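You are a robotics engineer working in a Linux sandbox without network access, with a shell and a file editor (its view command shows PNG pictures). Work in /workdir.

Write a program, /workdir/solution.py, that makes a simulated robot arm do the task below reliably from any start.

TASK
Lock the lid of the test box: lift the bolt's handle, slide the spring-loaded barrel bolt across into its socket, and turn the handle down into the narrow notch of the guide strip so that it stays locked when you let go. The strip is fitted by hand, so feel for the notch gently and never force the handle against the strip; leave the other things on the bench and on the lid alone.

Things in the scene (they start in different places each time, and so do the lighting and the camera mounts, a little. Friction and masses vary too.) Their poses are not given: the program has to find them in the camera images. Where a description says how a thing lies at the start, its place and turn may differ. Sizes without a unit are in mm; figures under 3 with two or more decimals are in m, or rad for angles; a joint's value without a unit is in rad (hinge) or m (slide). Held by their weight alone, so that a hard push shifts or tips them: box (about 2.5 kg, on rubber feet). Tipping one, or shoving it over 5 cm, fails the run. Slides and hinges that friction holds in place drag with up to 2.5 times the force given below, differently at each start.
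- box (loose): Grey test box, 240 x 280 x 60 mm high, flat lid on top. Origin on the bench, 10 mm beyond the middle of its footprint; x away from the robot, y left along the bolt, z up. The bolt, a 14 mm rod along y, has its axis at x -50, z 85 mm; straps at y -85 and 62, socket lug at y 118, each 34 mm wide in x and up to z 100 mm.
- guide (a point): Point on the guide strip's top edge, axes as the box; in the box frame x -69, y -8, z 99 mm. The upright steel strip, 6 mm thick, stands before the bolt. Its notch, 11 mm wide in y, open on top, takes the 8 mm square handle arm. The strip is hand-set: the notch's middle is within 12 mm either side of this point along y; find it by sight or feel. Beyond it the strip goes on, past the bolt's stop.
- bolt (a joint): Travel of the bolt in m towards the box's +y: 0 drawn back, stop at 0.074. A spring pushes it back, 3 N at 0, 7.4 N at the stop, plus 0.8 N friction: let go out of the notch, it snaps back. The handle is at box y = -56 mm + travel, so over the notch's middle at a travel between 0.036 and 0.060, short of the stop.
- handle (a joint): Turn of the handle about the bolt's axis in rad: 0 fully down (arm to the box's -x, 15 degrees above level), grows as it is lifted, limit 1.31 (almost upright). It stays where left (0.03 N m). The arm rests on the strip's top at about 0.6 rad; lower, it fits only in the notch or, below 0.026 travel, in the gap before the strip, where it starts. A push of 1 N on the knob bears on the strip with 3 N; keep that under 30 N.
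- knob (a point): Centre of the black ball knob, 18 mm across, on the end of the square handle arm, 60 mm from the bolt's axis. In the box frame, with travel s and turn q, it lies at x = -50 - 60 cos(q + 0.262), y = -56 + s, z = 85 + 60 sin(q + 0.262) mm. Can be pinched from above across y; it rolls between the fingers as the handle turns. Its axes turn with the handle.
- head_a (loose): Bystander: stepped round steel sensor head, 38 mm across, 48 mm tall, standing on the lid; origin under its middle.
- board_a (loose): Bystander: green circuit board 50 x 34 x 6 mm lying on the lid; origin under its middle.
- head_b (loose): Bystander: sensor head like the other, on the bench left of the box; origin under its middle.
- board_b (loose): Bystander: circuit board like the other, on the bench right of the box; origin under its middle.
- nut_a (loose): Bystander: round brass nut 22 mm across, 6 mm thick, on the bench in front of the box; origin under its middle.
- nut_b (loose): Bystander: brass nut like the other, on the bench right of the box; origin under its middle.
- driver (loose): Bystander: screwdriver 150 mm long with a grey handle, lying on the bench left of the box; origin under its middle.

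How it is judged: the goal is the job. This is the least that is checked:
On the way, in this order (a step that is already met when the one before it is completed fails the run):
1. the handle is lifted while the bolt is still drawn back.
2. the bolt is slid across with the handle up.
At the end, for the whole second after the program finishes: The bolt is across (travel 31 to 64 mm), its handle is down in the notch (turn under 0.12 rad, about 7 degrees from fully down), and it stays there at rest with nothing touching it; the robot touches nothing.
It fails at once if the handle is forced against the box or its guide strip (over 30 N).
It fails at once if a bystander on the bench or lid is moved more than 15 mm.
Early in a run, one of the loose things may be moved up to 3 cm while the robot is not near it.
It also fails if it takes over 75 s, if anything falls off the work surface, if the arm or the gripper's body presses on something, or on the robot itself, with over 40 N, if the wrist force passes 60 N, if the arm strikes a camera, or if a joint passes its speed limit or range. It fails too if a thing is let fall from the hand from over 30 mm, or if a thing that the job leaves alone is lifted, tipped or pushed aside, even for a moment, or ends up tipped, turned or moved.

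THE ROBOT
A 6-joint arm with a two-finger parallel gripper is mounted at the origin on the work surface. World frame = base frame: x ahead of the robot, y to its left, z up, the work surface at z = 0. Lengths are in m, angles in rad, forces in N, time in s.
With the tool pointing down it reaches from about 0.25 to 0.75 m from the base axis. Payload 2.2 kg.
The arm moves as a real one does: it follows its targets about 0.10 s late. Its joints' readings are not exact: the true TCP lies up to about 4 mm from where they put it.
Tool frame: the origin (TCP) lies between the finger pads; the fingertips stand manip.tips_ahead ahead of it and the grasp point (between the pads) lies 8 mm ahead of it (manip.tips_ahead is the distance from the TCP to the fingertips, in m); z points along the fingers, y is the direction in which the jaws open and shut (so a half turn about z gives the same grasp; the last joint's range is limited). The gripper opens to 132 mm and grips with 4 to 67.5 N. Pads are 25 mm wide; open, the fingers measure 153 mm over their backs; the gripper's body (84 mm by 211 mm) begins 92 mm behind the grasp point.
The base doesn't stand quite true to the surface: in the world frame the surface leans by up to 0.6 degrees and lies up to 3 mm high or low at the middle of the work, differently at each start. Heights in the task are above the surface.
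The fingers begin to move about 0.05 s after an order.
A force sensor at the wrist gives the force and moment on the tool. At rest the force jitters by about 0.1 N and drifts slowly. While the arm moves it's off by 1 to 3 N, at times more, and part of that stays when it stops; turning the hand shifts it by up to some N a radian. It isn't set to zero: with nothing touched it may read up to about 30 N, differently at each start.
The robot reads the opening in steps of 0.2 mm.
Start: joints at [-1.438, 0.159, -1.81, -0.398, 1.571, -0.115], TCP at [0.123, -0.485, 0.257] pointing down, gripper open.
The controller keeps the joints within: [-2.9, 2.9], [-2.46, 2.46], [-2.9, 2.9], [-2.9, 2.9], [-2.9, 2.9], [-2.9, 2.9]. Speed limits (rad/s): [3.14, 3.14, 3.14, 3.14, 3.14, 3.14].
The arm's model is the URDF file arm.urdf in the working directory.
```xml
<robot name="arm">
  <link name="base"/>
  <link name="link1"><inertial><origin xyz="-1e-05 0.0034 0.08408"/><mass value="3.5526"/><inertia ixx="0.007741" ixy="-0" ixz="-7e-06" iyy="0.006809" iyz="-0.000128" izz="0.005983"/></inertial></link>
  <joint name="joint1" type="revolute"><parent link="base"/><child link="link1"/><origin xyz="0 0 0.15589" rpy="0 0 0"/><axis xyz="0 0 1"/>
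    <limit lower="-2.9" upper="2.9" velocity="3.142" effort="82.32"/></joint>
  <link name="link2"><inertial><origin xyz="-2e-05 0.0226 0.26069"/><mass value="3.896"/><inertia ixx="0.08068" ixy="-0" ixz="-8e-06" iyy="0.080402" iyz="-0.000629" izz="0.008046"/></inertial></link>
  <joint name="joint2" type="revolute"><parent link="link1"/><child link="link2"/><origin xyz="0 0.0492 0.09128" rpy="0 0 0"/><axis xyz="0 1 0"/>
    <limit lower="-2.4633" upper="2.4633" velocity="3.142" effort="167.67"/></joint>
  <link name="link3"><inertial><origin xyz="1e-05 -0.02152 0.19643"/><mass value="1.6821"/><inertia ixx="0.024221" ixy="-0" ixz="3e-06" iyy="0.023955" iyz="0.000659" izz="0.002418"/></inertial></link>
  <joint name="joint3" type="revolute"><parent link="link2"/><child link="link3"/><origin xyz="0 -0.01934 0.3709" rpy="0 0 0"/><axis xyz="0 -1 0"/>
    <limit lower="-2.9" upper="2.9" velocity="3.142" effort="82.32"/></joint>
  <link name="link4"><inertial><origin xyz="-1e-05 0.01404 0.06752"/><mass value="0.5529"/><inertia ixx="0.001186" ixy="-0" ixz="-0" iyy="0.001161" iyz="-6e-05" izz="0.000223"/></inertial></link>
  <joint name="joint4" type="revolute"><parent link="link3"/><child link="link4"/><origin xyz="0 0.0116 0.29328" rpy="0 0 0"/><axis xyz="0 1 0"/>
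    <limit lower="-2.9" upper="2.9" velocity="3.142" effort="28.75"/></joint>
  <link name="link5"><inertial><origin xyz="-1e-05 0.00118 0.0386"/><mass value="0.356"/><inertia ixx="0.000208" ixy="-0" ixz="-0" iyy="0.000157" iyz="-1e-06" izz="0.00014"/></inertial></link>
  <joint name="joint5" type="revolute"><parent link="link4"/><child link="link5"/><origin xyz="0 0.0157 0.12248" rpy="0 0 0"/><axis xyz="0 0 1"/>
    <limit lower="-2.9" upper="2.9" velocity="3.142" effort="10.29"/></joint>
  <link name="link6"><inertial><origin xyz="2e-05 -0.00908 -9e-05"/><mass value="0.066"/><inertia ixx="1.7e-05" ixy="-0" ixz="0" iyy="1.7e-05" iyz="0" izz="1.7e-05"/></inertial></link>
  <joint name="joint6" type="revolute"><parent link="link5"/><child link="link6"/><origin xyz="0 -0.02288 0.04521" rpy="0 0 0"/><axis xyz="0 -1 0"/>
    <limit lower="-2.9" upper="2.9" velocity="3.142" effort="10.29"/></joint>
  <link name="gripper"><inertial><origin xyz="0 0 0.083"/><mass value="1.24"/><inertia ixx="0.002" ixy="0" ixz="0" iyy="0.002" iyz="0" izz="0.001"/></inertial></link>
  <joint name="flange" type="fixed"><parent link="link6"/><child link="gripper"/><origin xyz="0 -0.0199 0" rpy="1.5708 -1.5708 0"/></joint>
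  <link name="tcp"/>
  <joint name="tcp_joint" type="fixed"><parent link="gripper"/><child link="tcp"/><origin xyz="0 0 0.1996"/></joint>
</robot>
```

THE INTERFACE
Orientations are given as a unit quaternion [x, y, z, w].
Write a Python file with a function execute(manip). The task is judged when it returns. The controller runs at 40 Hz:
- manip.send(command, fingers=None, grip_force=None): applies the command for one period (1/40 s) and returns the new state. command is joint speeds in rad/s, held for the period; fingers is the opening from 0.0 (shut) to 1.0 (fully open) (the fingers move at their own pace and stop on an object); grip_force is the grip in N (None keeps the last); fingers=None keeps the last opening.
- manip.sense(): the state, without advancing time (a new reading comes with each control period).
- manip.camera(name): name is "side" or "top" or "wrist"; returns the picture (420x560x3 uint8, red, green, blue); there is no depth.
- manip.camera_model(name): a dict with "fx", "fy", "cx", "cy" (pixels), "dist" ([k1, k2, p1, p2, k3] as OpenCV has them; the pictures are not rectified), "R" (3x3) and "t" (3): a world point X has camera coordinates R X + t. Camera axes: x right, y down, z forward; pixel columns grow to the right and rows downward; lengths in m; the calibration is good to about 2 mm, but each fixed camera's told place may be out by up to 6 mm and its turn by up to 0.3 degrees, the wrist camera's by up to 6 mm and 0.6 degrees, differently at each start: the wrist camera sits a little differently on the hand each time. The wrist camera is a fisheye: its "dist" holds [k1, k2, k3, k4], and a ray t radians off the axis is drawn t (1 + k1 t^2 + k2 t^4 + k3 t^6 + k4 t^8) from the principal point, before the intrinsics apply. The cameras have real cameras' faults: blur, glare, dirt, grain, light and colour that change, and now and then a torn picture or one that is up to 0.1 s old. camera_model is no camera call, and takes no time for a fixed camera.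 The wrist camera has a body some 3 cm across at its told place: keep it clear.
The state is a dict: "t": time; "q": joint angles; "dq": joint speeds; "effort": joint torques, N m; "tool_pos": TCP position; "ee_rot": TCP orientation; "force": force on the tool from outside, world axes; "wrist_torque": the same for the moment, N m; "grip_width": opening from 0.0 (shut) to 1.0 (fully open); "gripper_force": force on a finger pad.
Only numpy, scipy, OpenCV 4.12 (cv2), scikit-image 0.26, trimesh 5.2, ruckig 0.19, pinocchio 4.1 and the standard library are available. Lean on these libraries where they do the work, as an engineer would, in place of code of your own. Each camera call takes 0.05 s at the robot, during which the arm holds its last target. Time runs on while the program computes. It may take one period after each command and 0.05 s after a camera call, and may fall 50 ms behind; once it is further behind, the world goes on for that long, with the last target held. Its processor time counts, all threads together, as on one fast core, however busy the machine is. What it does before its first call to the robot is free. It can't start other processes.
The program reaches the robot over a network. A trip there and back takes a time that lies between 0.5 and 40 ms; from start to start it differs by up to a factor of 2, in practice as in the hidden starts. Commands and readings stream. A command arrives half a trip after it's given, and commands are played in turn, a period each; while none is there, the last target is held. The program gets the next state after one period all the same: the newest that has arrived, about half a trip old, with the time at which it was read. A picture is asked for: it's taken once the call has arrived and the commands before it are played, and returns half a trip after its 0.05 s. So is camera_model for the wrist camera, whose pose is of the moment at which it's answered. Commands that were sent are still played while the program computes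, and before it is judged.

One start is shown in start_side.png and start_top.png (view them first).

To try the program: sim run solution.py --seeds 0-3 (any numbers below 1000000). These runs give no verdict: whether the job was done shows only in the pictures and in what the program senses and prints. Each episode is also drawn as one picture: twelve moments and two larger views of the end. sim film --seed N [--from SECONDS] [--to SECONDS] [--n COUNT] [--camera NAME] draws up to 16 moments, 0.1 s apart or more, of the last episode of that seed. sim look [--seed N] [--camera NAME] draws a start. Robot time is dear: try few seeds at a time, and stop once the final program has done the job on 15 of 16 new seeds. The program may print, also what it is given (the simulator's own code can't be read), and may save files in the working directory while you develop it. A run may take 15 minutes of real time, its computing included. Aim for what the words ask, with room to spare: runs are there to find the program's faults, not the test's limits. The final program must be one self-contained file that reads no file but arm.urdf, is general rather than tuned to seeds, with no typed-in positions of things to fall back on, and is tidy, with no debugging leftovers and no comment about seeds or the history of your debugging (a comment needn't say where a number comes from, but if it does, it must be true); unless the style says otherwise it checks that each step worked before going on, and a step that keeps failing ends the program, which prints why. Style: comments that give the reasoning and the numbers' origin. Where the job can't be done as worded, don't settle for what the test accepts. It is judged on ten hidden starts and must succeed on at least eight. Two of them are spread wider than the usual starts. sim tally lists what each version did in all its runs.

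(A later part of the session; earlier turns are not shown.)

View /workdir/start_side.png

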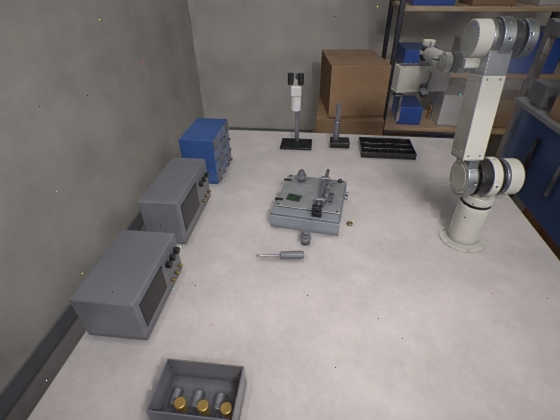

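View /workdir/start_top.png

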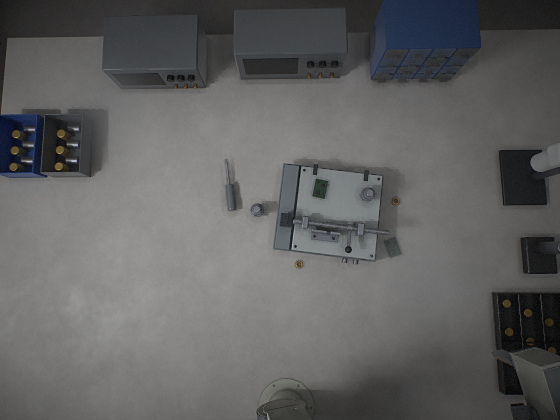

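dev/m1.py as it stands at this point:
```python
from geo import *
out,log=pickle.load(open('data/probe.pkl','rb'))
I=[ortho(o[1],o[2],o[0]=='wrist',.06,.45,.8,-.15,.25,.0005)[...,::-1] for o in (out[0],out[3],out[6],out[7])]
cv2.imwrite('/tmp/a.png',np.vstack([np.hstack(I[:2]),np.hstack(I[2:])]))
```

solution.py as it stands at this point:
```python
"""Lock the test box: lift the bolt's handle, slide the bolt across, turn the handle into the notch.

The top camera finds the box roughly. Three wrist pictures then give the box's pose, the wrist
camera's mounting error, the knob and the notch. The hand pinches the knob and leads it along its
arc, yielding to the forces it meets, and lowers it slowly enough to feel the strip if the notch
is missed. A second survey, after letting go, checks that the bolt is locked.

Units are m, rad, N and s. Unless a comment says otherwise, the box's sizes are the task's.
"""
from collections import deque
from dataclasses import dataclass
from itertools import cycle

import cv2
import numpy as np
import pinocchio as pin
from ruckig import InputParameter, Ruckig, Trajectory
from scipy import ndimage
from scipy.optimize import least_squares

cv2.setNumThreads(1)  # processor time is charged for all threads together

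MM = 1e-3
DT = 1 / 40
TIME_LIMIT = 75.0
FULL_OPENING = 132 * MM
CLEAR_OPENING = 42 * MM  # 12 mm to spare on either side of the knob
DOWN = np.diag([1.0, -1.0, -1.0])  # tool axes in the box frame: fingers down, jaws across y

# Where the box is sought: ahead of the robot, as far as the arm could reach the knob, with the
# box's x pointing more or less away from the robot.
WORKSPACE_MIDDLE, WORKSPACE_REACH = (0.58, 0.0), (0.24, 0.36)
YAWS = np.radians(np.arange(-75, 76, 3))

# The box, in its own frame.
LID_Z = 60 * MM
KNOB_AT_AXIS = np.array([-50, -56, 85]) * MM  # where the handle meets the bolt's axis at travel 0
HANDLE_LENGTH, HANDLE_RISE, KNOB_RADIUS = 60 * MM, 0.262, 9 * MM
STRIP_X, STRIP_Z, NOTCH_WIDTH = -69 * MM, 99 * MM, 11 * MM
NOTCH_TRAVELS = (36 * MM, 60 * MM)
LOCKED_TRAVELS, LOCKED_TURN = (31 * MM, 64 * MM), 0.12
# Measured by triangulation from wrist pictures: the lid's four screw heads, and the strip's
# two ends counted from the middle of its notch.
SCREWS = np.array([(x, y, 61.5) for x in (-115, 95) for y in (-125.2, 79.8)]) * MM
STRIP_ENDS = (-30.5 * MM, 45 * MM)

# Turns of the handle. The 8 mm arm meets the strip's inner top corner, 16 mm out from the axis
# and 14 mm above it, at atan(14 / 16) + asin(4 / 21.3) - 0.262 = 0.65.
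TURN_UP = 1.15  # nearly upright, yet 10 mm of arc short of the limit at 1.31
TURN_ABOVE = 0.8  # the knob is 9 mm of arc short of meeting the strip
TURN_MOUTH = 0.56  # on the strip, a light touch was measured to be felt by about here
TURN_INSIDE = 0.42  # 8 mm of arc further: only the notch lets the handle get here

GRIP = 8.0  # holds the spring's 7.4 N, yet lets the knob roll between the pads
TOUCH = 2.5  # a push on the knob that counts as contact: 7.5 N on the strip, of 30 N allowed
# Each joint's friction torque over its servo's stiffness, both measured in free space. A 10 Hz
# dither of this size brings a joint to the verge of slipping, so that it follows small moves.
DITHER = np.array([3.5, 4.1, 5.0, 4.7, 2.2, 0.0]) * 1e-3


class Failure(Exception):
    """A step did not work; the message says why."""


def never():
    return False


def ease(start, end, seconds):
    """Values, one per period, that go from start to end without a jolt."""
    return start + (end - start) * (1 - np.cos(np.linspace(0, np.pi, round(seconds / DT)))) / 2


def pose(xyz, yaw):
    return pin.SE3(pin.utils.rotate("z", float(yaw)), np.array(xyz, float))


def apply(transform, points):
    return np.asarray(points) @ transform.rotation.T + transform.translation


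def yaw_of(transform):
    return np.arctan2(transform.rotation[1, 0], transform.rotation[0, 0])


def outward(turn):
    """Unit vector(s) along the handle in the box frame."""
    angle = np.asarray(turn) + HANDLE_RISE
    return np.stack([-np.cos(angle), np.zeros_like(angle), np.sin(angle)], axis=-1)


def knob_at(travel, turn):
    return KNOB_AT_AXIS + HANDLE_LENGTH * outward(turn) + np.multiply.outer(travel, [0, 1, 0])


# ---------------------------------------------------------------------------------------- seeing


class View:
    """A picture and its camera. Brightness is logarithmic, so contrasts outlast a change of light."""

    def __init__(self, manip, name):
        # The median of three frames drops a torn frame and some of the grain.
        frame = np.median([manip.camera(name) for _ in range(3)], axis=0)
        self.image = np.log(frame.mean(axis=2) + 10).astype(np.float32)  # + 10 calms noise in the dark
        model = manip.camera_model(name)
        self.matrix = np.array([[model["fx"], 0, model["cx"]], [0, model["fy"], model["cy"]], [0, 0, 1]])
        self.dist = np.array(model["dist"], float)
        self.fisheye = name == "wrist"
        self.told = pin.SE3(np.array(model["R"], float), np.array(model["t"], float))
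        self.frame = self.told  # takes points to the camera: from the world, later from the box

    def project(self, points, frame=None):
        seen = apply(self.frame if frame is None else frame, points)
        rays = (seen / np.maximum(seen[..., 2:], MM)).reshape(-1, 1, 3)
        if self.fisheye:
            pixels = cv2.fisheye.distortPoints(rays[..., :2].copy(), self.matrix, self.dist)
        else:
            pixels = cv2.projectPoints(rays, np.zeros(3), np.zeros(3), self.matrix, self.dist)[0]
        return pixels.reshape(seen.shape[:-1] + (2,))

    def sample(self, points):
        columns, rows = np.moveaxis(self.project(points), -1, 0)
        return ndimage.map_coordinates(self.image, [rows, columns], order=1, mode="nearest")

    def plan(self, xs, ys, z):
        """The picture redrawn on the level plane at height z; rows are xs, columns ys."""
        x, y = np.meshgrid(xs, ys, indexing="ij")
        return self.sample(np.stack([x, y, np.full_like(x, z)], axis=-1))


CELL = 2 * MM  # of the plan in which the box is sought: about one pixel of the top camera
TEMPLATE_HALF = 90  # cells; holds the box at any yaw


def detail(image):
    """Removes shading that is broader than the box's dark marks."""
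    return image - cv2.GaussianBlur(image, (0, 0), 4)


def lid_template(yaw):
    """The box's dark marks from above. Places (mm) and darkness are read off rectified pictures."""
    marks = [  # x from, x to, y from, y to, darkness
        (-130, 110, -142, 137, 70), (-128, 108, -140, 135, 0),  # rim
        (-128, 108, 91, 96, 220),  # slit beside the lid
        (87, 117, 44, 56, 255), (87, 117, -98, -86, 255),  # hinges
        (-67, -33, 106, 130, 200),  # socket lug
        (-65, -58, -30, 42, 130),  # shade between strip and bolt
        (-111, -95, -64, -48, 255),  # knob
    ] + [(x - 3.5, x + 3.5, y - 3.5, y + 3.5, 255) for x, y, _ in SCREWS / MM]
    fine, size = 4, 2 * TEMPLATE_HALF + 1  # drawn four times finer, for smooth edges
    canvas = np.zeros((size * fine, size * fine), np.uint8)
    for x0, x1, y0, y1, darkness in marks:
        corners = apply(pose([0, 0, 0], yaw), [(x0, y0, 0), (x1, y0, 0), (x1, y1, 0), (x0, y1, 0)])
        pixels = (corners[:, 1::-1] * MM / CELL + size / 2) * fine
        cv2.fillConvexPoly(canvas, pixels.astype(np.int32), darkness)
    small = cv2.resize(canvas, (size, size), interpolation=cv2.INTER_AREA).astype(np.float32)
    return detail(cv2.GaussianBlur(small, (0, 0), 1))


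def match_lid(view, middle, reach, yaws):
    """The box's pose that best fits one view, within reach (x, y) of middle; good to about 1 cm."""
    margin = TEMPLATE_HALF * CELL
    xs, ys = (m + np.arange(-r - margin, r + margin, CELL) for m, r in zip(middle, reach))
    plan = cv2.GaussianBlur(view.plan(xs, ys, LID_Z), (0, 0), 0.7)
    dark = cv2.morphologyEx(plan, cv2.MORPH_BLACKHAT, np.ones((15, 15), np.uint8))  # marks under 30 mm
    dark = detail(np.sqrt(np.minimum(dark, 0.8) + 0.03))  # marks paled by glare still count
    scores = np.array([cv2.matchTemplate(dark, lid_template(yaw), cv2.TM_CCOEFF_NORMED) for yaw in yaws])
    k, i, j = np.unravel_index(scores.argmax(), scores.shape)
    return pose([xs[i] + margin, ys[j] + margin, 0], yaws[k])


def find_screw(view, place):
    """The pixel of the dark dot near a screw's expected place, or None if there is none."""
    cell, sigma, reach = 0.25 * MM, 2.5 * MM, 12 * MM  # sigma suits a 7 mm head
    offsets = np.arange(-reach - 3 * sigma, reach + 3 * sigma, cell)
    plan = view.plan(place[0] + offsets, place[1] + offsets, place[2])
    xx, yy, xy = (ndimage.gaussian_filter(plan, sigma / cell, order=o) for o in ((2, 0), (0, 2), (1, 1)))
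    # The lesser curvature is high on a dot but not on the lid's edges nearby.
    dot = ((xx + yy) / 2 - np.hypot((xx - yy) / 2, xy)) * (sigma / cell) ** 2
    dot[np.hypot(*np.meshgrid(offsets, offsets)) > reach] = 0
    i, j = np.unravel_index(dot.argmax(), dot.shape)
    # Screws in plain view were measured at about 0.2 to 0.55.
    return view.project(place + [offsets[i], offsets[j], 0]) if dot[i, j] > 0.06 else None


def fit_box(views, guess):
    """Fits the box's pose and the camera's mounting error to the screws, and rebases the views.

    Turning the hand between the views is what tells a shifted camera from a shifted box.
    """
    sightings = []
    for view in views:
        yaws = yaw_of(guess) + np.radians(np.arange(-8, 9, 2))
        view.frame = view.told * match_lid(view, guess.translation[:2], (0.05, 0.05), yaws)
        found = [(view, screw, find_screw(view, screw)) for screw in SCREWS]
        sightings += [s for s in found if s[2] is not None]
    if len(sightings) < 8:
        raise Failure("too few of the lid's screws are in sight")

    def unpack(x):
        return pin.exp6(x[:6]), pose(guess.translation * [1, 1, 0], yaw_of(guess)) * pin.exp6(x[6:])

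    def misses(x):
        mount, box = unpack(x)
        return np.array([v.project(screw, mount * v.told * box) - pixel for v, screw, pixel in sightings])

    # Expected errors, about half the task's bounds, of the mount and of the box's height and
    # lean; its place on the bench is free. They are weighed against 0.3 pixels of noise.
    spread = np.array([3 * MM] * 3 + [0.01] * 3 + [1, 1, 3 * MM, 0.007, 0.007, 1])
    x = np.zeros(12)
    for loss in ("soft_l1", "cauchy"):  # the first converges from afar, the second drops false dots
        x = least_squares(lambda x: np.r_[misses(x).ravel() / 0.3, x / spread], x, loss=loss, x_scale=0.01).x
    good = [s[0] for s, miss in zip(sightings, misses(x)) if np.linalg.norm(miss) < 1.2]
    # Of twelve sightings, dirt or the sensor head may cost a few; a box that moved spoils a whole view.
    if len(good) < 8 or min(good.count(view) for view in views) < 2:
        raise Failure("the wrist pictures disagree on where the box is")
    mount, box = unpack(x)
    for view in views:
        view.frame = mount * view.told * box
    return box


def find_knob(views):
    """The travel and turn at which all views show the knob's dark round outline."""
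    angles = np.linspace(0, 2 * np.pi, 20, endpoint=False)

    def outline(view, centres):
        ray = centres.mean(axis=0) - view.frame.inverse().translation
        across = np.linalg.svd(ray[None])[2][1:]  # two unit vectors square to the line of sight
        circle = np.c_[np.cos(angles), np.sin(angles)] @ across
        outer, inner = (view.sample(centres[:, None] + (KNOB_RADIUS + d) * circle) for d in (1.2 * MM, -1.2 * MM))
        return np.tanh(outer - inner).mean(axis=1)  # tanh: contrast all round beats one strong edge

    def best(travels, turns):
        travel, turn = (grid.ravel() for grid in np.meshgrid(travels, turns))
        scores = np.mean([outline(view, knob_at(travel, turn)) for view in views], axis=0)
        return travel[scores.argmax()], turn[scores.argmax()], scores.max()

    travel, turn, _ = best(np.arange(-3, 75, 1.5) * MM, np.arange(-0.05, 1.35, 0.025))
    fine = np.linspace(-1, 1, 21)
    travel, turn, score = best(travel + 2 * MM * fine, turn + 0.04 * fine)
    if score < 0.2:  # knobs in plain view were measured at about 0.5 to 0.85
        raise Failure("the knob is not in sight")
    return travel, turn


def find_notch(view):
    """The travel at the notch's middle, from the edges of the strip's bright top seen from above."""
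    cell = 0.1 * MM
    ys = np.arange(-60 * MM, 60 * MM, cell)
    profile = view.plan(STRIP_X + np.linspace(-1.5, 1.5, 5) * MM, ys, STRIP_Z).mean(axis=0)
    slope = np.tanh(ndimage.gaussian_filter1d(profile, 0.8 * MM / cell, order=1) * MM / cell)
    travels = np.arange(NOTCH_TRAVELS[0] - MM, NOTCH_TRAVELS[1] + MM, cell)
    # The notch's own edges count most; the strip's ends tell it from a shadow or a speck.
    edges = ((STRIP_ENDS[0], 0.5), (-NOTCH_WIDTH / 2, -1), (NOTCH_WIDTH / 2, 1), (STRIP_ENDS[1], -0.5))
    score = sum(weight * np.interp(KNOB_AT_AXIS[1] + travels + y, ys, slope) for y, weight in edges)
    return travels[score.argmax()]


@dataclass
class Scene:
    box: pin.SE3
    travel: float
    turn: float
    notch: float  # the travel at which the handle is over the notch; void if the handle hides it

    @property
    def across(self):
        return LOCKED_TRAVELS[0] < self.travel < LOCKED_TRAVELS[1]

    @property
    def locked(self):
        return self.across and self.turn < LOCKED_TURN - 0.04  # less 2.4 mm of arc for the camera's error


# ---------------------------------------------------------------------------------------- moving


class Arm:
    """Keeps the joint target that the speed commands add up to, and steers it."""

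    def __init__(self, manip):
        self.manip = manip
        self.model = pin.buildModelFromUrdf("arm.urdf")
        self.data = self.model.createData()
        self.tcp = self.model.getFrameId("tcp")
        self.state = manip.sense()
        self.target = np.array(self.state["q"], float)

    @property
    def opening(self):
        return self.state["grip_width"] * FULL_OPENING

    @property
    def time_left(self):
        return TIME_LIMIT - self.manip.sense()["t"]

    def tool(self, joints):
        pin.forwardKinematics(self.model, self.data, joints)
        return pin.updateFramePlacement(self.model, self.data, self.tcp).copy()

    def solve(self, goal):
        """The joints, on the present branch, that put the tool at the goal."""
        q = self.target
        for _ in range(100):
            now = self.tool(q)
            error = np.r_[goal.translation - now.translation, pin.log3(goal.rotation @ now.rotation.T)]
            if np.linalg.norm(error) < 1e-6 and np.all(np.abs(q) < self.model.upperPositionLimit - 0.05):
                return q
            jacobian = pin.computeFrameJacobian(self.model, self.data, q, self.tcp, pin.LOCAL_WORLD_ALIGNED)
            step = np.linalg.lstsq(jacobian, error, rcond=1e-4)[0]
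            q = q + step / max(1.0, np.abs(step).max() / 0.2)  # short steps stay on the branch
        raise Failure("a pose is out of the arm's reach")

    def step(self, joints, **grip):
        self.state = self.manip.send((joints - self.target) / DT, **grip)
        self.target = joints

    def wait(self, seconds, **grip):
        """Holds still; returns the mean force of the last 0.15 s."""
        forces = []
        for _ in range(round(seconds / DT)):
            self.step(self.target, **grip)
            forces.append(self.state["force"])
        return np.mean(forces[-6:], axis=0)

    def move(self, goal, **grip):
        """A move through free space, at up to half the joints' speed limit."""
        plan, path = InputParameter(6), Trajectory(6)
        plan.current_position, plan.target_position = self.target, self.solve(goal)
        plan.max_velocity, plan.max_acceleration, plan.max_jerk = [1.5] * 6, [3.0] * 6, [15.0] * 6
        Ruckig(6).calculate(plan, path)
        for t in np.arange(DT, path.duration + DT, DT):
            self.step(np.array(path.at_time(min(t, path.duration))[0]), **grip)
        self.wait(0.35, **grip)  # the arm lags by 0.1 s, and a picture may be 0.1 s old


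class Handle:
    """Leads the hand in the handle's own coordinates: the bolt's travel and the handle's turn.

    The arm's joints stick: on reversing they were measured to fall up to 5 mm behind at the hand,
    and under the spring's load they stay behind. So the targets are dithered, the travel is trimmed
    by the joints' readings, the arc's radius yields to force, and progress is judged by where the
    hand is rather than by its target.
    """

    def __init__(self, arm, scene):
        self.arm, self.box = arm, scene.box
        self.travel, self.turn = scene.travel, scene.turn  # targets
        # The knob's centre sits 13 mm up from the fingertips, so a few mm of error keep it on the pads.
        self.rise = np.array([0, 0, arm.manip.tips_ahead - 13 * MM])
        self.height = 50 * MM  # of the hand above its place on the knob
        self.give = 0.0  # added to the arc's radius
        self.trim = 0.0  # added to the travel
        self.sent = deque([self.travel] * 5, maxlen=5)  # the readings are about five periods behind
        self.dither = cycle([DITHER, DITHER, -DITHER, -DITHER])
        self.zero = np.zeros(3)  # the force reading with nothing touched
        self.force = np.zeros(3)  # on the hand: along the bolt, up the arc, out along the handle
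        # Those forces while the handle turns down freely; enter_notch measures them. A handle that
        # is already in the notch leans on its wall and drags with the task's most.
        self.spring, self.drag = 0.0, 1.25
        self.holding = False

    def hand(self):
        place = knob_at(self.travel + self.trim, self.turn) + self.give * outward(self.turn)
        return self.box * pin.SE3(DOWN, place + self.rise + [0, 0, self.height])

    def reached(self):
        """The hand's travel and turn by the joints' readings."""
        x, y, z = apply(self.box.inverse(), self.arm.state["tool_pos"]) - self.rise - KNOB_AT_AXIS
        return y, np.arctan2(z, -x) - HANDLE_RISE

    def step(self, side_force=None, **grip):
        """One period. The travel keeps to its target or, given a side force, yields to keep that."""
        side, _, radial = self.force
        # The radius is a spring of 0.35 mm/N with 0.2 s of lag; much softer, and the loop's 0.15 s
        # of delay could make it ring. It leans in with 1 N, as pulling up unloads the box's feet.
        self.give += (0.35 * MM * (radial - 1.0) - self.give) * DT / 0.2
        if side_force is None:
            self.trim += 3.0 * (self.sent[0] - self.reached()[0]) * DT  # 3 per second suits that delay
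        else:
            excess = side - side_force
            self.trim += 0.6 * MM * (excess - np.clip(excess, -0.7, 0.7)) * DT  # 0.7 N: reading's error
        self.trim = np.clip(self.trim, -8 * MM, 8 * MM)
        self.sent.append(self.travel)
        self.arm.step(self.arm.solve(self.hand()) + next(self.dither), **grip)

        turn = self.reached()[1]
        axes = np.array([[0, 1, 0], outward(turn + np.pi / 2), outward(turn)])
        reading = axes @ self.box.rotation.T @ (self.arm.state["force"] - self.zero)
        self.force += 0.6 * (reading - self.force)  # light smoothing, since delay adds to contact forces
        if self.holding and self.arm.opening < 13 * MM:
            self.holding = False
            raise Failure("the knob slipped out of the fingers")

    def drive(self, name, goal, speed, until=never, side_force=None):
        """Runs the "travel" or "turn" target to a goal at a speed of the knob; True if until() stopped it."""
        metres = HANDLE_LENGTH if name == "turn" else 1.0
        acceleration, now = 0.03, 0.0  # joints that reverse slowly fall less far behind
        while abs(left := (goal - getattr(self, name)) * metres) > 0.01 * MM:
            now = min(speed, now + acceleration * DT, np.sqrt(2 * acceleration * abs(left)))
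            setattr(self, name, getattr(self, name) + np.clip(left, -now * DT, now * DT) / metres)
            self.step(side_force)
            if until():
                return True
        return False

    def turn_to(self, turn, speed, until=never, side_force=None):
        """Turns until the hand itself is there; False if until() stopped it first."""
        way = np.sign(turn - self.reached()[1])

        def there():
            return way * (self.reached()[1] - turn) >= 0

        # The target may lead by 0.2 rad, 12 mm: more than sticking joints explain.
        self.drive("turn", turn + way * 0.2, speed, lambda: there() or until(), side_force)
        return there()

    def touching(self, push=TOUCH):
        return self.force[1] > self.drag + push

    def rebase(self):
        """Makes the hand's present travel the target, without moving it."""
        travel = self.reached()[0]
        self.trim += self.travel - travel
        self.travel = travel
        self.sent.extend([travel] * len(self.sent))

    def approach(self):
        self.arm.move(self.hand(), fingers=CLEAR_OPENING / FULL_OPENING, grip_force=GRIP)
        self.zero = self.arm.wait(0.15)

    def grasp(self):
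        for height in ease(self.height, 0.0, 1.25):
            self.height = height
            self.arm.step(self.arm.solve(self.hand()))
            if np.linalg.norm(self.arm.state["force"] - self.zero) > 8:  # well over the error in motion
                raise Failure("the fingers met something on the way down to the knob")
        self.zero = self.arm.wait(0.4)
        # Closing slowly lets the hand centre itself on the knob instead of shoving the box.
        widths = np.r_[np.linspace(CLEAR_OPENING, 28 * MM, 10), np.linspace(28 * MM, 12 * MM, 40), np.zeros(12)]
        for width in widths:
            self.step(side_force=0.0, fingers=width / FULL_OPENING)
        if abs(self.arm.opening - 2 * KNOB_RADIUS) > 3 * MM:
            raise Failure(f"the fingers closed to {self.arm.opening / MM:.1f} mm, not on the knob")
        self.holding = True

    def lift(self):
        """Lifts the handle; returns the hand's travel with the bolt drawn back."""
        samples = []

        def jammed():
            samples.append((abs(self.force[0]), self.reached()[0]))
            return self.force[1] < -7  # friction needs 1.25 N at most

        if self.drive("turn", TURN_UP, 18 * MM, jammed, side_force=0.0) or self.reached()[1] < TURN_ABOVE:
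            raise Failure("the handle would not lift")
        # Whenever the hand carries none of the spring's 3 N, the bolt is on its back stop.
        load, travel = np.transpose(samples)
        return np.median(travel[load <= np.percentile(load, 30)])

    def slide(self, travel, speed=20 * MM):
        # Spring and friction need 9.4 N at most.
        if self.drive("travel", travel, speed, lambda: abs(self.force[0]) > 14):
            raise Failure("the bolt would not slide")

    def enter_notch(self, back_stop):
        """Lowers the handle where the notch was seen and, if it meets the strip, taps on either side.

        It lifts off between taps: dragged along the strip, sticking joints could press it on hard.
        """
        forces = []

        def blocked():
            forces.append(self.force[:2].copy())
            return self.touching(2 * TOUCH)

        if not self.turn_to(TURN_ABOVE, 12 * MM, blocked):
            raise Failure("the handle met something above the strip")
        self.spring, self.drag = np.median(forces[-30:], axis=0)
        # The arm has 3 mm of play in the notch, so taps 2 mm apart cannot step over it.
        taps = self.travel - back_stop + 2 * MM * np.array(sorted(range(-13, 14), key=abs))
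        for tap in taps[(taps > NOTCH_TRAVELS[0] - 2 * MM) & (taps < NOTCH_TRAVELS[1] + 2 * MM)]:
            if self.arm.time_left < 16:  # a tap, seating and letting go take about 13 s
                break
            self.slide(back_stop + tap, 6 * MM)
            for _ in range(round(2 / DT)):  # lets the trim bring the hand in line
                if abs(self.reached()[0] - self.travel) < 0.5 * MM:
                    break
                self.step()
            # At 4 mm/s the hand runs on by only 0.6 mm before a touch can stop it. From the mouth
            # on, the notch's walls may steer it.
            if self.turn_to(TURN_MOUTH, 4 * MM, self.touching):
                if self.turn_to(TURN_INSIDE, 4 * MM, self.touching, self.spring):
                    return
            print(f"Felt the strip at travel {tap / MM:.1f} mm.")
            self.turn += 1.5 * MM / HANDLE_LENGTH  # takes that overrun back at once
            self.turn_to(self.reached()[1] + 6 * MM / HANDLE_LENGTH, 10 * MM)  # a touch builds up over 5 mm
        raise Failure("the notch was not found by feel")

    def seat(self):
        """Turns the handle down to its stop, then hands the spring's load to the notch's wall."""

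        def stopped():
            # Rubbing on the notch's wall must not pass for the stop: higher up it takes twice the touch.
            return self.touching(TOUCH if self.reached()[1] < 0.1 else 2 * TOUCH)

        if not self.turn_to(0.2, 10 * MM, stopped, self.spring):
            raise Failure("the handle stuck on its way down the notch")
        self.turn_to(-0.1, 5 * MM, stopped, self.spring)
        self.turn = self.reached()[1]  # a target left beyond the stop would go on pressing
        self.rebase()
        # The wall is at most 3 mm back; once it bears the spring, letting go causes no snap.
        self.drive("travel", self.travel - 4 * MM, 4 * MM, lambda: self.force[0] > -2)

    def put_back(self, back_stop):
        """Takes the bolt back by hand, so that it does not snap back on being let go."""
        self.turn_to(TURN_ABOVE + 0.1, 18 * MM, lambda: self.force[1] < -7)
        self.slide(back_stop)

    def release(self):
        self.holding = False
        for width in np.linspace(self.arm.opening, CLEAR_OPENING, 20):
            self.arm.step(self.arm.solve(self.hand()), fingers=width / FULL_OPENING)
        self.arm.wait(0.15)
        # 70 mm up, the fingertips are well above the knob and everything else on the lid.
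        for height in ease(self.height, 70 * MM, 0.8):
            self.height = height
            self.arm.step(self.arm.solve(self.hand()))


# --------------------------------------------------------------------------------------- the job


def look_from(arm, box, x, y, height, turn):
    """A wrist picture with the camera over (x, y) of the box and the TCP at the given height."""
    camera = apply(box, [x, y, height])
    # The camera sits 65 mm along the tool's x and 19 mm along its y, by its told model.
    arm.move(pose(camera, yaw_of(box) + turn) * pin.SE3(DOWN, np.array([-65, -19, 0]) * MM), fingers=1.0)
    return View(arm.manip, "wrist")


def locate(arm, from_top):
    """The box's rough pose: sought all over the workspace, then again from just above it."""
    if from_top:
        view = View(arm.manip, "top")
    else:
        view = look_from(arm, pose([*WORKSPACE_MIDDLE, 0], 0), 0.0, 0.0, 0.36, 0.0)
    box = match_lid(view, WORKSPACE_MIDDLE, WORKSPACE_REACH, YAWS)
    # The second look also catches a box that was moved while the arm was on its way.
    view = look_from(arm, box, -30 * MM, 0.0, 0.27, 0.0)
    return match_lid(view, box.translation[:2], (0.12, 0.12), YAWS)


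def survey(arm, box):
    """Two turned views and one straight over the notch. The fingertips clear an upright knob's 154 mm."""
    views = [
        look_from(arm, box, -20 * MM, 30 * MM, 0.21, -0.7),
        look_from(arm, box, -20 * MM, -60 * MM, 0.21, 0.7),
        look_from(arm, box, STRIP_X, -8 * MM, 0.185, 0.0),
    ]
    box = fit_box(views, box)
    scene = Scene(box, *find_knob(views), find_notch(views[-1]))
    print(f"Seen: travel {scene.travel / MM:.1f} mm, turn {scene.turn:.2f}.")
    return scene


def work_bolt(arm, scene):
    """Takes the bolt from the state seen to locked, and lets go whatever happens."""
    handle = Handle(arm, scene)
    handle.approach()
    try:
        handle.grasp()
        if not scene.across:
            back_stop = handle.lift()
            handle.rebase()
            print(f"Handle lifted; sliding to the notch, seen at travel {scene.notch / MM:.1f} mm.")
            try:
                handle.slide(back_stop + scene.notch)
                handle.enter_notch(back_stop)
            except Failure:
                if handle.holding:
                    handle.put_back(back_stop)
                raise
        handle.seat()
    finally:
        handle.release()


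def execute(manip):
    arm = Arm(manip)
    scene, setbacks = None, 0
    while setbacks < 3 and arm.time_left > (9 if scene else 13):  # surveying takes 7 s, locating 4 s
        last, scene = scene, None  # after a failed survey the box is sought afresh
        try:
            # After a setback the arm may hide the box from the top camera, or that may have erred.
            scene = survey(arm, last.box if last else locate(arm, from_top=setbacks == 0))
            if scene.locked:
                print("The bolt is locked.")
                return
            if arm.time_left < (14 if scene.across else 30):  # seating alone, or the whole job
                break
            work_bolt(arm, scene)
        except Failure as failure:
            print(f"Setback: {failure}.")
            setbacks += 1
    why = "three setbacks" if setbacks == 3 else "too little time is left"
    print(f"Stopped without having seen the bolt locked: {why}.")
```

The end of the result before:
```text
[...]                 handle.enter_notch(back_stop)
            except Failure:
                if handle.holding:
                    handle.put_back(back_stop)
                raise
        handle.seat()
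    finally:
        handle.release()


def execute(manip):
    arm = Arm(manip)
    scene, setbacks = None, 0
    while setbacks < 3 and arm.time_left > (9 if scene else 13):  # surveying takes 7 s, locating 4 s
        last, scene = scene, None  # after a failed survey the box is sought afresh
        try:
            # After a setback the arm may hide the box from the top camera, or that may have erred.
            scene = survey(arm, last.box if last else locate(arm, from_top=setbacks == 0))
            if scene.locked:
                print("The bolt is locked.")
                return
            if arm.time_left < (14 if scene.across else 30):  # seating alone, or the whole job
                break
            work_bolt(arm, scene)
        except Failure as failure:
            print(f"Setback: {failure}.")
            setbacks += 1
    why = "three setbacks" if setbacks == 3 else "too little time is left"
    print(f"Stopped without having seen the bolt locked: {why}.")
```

```bash
cd /workdir; python3 - <<'E'
s=open('solution.py').read()
def rep(a,b):
    global s
    assert s.count(a)==1,a
    s=s.replace(a,b)
rep("""    # Expected errors, about half the task's bounds, of the mount and of the box's height and
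    # lean; its place on the bench is free. They are weighed against 0.3 pixels of noise.""","""    # Expected errors, of the order of the task's bounds, of the mount and of the box's height and
    # lean; its place on the bench is free. They are weighed against 0.3 pixels of noise.""")
rep("so that it follows small moves.\n","so that it follows small moves.\n# The last joint needs none: it does not move the TCP.\n")
open('solution.py','w').write(s)
E
sim run solution.py --seeds 1000-1007 | grep -v drawn
```

```text
seed 1000: ran (42.73 s, 0.94 s of it while the program computed)
  peaks (forces smoothed over 0.04 s; joint_speed as a share of its limit): {'wrist_N': 9.63, 'joint_speed': 0.48}
  printed:
    Seen: travel 0.0 mm, turn 0.05.
    Handle lifted; sliding to the notch, seen at travel 48.7 mm.
    Seen: travel 47.1 mm, turn -0.02.
    The bolt is locked.
seed 1001: ran (41.46 s, 0.85 s of it while the program computed)
  peaks (forces smoothed over 0.04 s; joint_speed as a share of its limit): {'wrist_N': 8.3, 'joint_speed': 0.48}
  printed:
    Seen: travel -0.4 mm, turn 0.06.
    Handle lifted; sliding to the notch, seen at travel 38.4 mm.
    Seen: travel 36.0 mm, turn -0.01.
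    The bolt is locked.
seed 1002: ran (41.98 s, 1.0 s of it while the program computed)
  peaks (forces smoothed over 0.04 s; joint_speed as a share of its limit): {'wrist_N': 8.61, 'joint_speed': 0.48}
  printed:
    Seen: travel 0.0 mm, turn 0.16.
    Handle lifted; sliding to the notch, seen at travel 44.5 mm.
    Seen: travel 42.4 mm, turn -0.02.
    The bolt is locked.
seed 1003: ran (42.21 s, 0.92 s of it while the program computed)
  peaks (forces smoothed over 0.04 s; joint_speed as a share of its limit): {'wrist_N': 9.34, 'joint_speed': 0.48}
  printed:
    Seen: travel 0.0 mm, turn 0.20.
    Handle lifted; sliding to the notch, seen at travel 54.9 mm.
    Seen: travel 52.7 mm, turn -0.02.
    The bolt is locked.
seed 1004: ran (41.81 s, 0.88 s of it while the program computed)
  peaks (forces smoothed over 0.04 s; joint_speed as a share of its limit): {'wrist_N': 9.13, 'joint_speed': 0.48}
  printed:
    Seen: travel -0.2 mm, turn 0.26.
    Handle lifted; sliding to the notch, seen at travel 51.4 mm.
    Seen: travel 49.1 mm, turn 0.00.
    The bolt is locked.
seed 1005: ran (42.23 s, 0.86 s of it while the program computed)
  peaks (forces smoothed over 0.04 s; joint_speed as a share of its limit): {'wrist_N': 10.24, 'joint_speed': 0.48}
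  printed:
    Seen: travel 0.0 mm, turn 0.29.
    Handle lifted; sliding to the notch, seen at travel 57.0 mm.
    Seen: travel 54.4 mm, turn -0.03.
    The bolt is locked.
seed 1006: ran (42.66 s, 0.9 s of it while the program computed)
  peaks (forces smoothed over 0.04 s; joint_speed as a share of its limit): {'wrist_N': 9.79, 'joint_speed': 0.48}
  printed:
    Seen: travel -0.2 mm, turn 0.09.
    Handle lifted; sliding to the notch, seen at travel 55.0 mm.
    Seen: travel 53.6 mm, turn -0.03.
    The bolt is locked.
seed 1007: ran (42.46 s, 1.02 s of it while the program computed)
  peaks (forces smoothed over 0.04 s; joint_speed as a share of its limit): {'wrist_N': 9.63, 'joint_speed': 0.48}
  printed:
    Seen: travel 0.0 mm, turn 0.26.
    Handle lifted; sliding to the notch, seen at travel 51.1 mm.
    Seen: travel 48.6 mm, turn -0.02.
    The bolt is locked.
8 run
```

```bash
cd /workdir; sim run solution.py --seeds 1008-1015 | grep -v drawn; sim tally; python3 - <<'E'
import cv2,glob,numpy as np
I=[]
for s in range(1000,1016):
    im=cv2.imread(glob.glob(f'pics/film_*_{s}.png')[0])[755:935,150:420]
    im=cv2.resize(im,None,fx=1.6,fy=1.6,interpolation=cv2.INTER_CUBIC);cv2.putText(im,str(s),(3,16),0,.6,(0,0,255),2);I.append(im)
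cv2.imwrite('/tmp/a.png',np.vstack([np.hstack(I[i:i+4]) for i in range(0,16,4)]))
E
```

View /tmp/a.png

```text
seed 1008: ran (42.62 s, 1.06 s of it while the program computed)
  peaks (forces smoothed over 0.04 s; joint_speed as a share of its limit): {'wrist_N': 9.69, 'joint_speed': 0.48}
  printed:
    Seen: travel 0.0 mm, turn 0.25.
    Handle lifted; sliding to the notch, seen at travel 60.8 mm.
    Seen: travel 57.9 mm, turn 0.00.
    The bolt is locked.
seed 1009: ran (42.79 s, 1.02 s of it while the program computed)
  peaks (forces smoothed over 0.04 s; joint_speed as a share of its limit): {'wrist_N': 9.03, 'joint_speed': 0.48}
  printed:
    Seen: travel -0.4 mm, turn 0.17.
    Handle lifted; sliding to the notch, seen at travel 56.6 mm.
    Seen: travel 54.2 mm, turn -0.02.
    The bolt is locked.
seed 1010: ran (41.7 s, 1.04 s of it while the program computed)
  peaks (forces smoothed over 0.04 s; joint_speed as a share of its limit): {'wrist_N': 8.87, 'joint_speed': 0.48}
  printed:
    Seen: travel 0.0 mm, turn 0.22.
    Handle lifted; sliding to the notch, seen at travel 56.3 mm.
    Seen: travel 55.3 mm, turn -0.03.
    The bolt is locked.
seed 1011: ran (41.41 s, 1.02 s of it while the program computed)
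  peaks (forces smoothed over 0.04 s; joint_speed as a share of its limit): {'wrist_N': 9.33, 'joint_speed': 0.48}
  printed:
    Seen: travel -0.2 mm, turn 0.13.
    Handle lifted; sliding to the notch, seen at travel 39.0 mm.
    Seen: travel 36.6 mm, turn 0.02.
    The bolt is locked.
seed 1012: ran (41.74 s, 0.83 s of it while the program computed)
  peaks (forces smoothed over 0.04 s; joint_speed as a share of its limit): {'wrist_N': 11.5, 'joint_speed': 0.48}
  printed:
    Seen: travel 0.0 mm, turn 0.20.
    Handle lifted; sliding to the notch, seen at travel 48.9 mm.
    Seen: travel 46.5 mm, turn 0.01.
    The bolt is locked.
seed 1013: ran (42.66 s, 0.91 s of it while the program computed)
  peaks (forces smoothed over 0.04 s; joint_speed as a share of its limit): {'wrist_N': 9.28, 'joint_speed': 0.48}
  printed:
    Seen: travel -0.2 mm, turn 0.05.
    Handle lifted; sliding to the notch, seen at travel 54.2 mm.
    Seen: travel 51.6 mm, turn -0.04.
    The bolt is locked.
seed 1014: ran (41.72 s, 0.83 s of it while the program computed)
  peaks (forces smoothed over 0.04 s; joint_speed as a share of its limit): {'wrist_N': 8.91, 'joint_speed': 0.48}
  printed:
    Seen: travel -0.2 mm, turn 0.06.
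    Handle lifted; sliding to the notch, seen at travel 48.1 mm.
    Seen: travel 46.7 mm, turn 0.01.
    The bolt is locked.
seed 1015: ran (41.92 s, 0.92 s of it while the program computed)
  peaks (forces smoothed over 0.04 s; joint_speed as a share of its limit): {'wrist_N': 9.27, 'joint_speed': 0.48}
  printed:
    Seen: travel -0.2 mm, turn 0.03.
    Handle lifted; sliding to the notch, seen at travel 36.5 mm.
    Seen: travel 34.9 mm, turn -0.01.
    The bolt is locked.
8 run
version 1, dev/probe.py: 1 runs, on seeds 0; peak wrist force 2 N, highest fall 0 mm, largest shift of a thing to be left alone 0 mm
version 2, dev/survey.py: 4 runs, on seeds 1-4; peak wrist force 2 N, highest fall 0 mm, largest shift of a thing to be left alone 0 mm
version 3, dev/rec.py: 1 runs, on seeds 2; peak wrist force 11 N, highest fall 0 mm, largest shift of a thing to be left alone 0 mm
version 4, dev/rec.py: 1 runs, on seeds 3; peak wrist force 14 N, highest fall 0 mm, largest shift of a thing to be left alone 2 mm
version 5, dev/ident.py: 1 runs, on seeds 2; peak wrist force 2 N, highest fall 0 mm, largest shift of a thing to be left alone 0 mm
version 6, dev/rec.py: 1 runs, on seeds 3; peak wrist force 8 N, highest fall 0 mm, largest shift of a thing to be left alone 0 mm
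version 7, dev/miss.py: 2 runs, on seeds 0-1; peak wrist force 10 N, highest fall 0 mm, largest shift of a thing to be left alone 0 mm
version 8, dev/rec.py: 6 runs, on seeds 4,8,13,15,19,22; peak wrist force 10 N, highest fall 0 mm, largest shift of a thing to be left alone 0 mm
version 9, dev/f1.py: 1 runs, on seeds 5; peak wrist force 8 N, highest fall 0 mm, largest shift of a thing to be left alone 0 mm
version 10, dev/f2.py: 1 runs, on seeds 6; peak wrist force 12 N, highest fall 0 mm, largest shift of a thing to be left alone 1 mm
version 11, solution.py as it stands: 16 runs, on seeds 1000-1015; peak wrist force 12 N, highest fall 0 mm, largest shift of a thing to be left alone 1 mm
```

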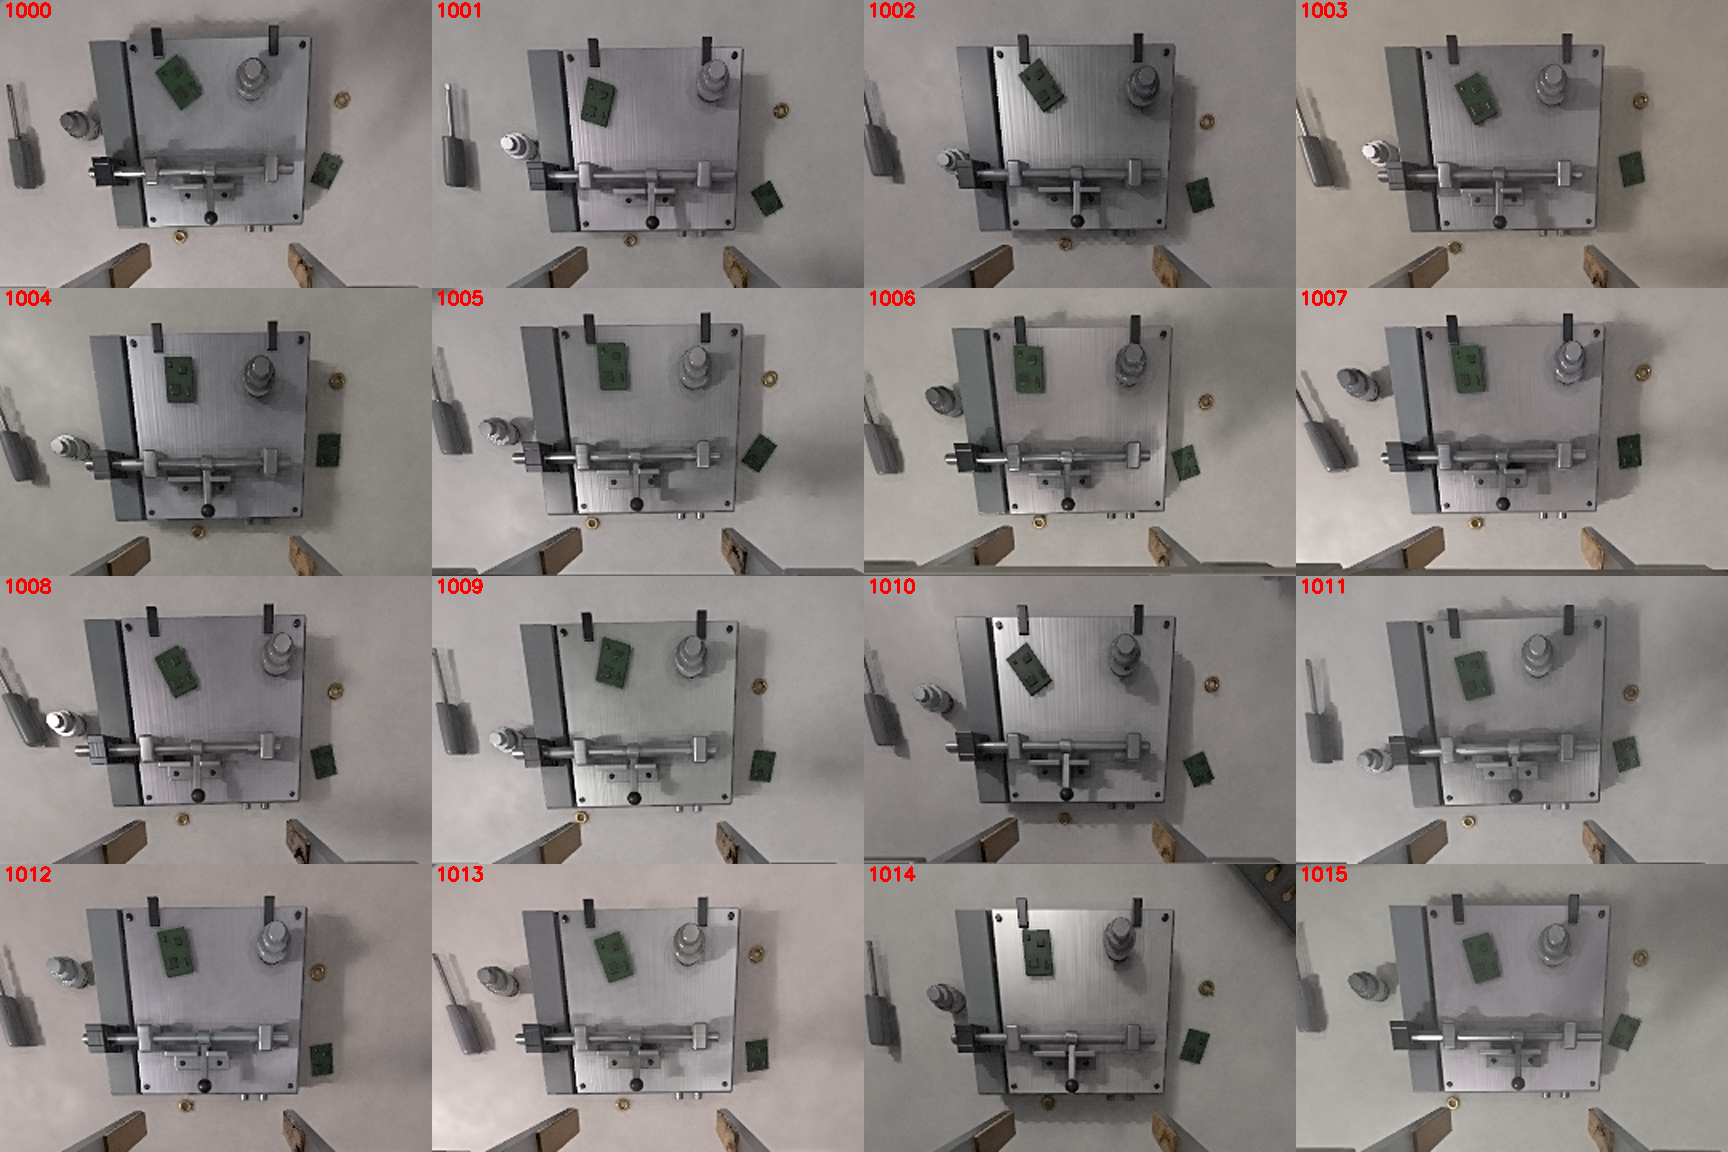

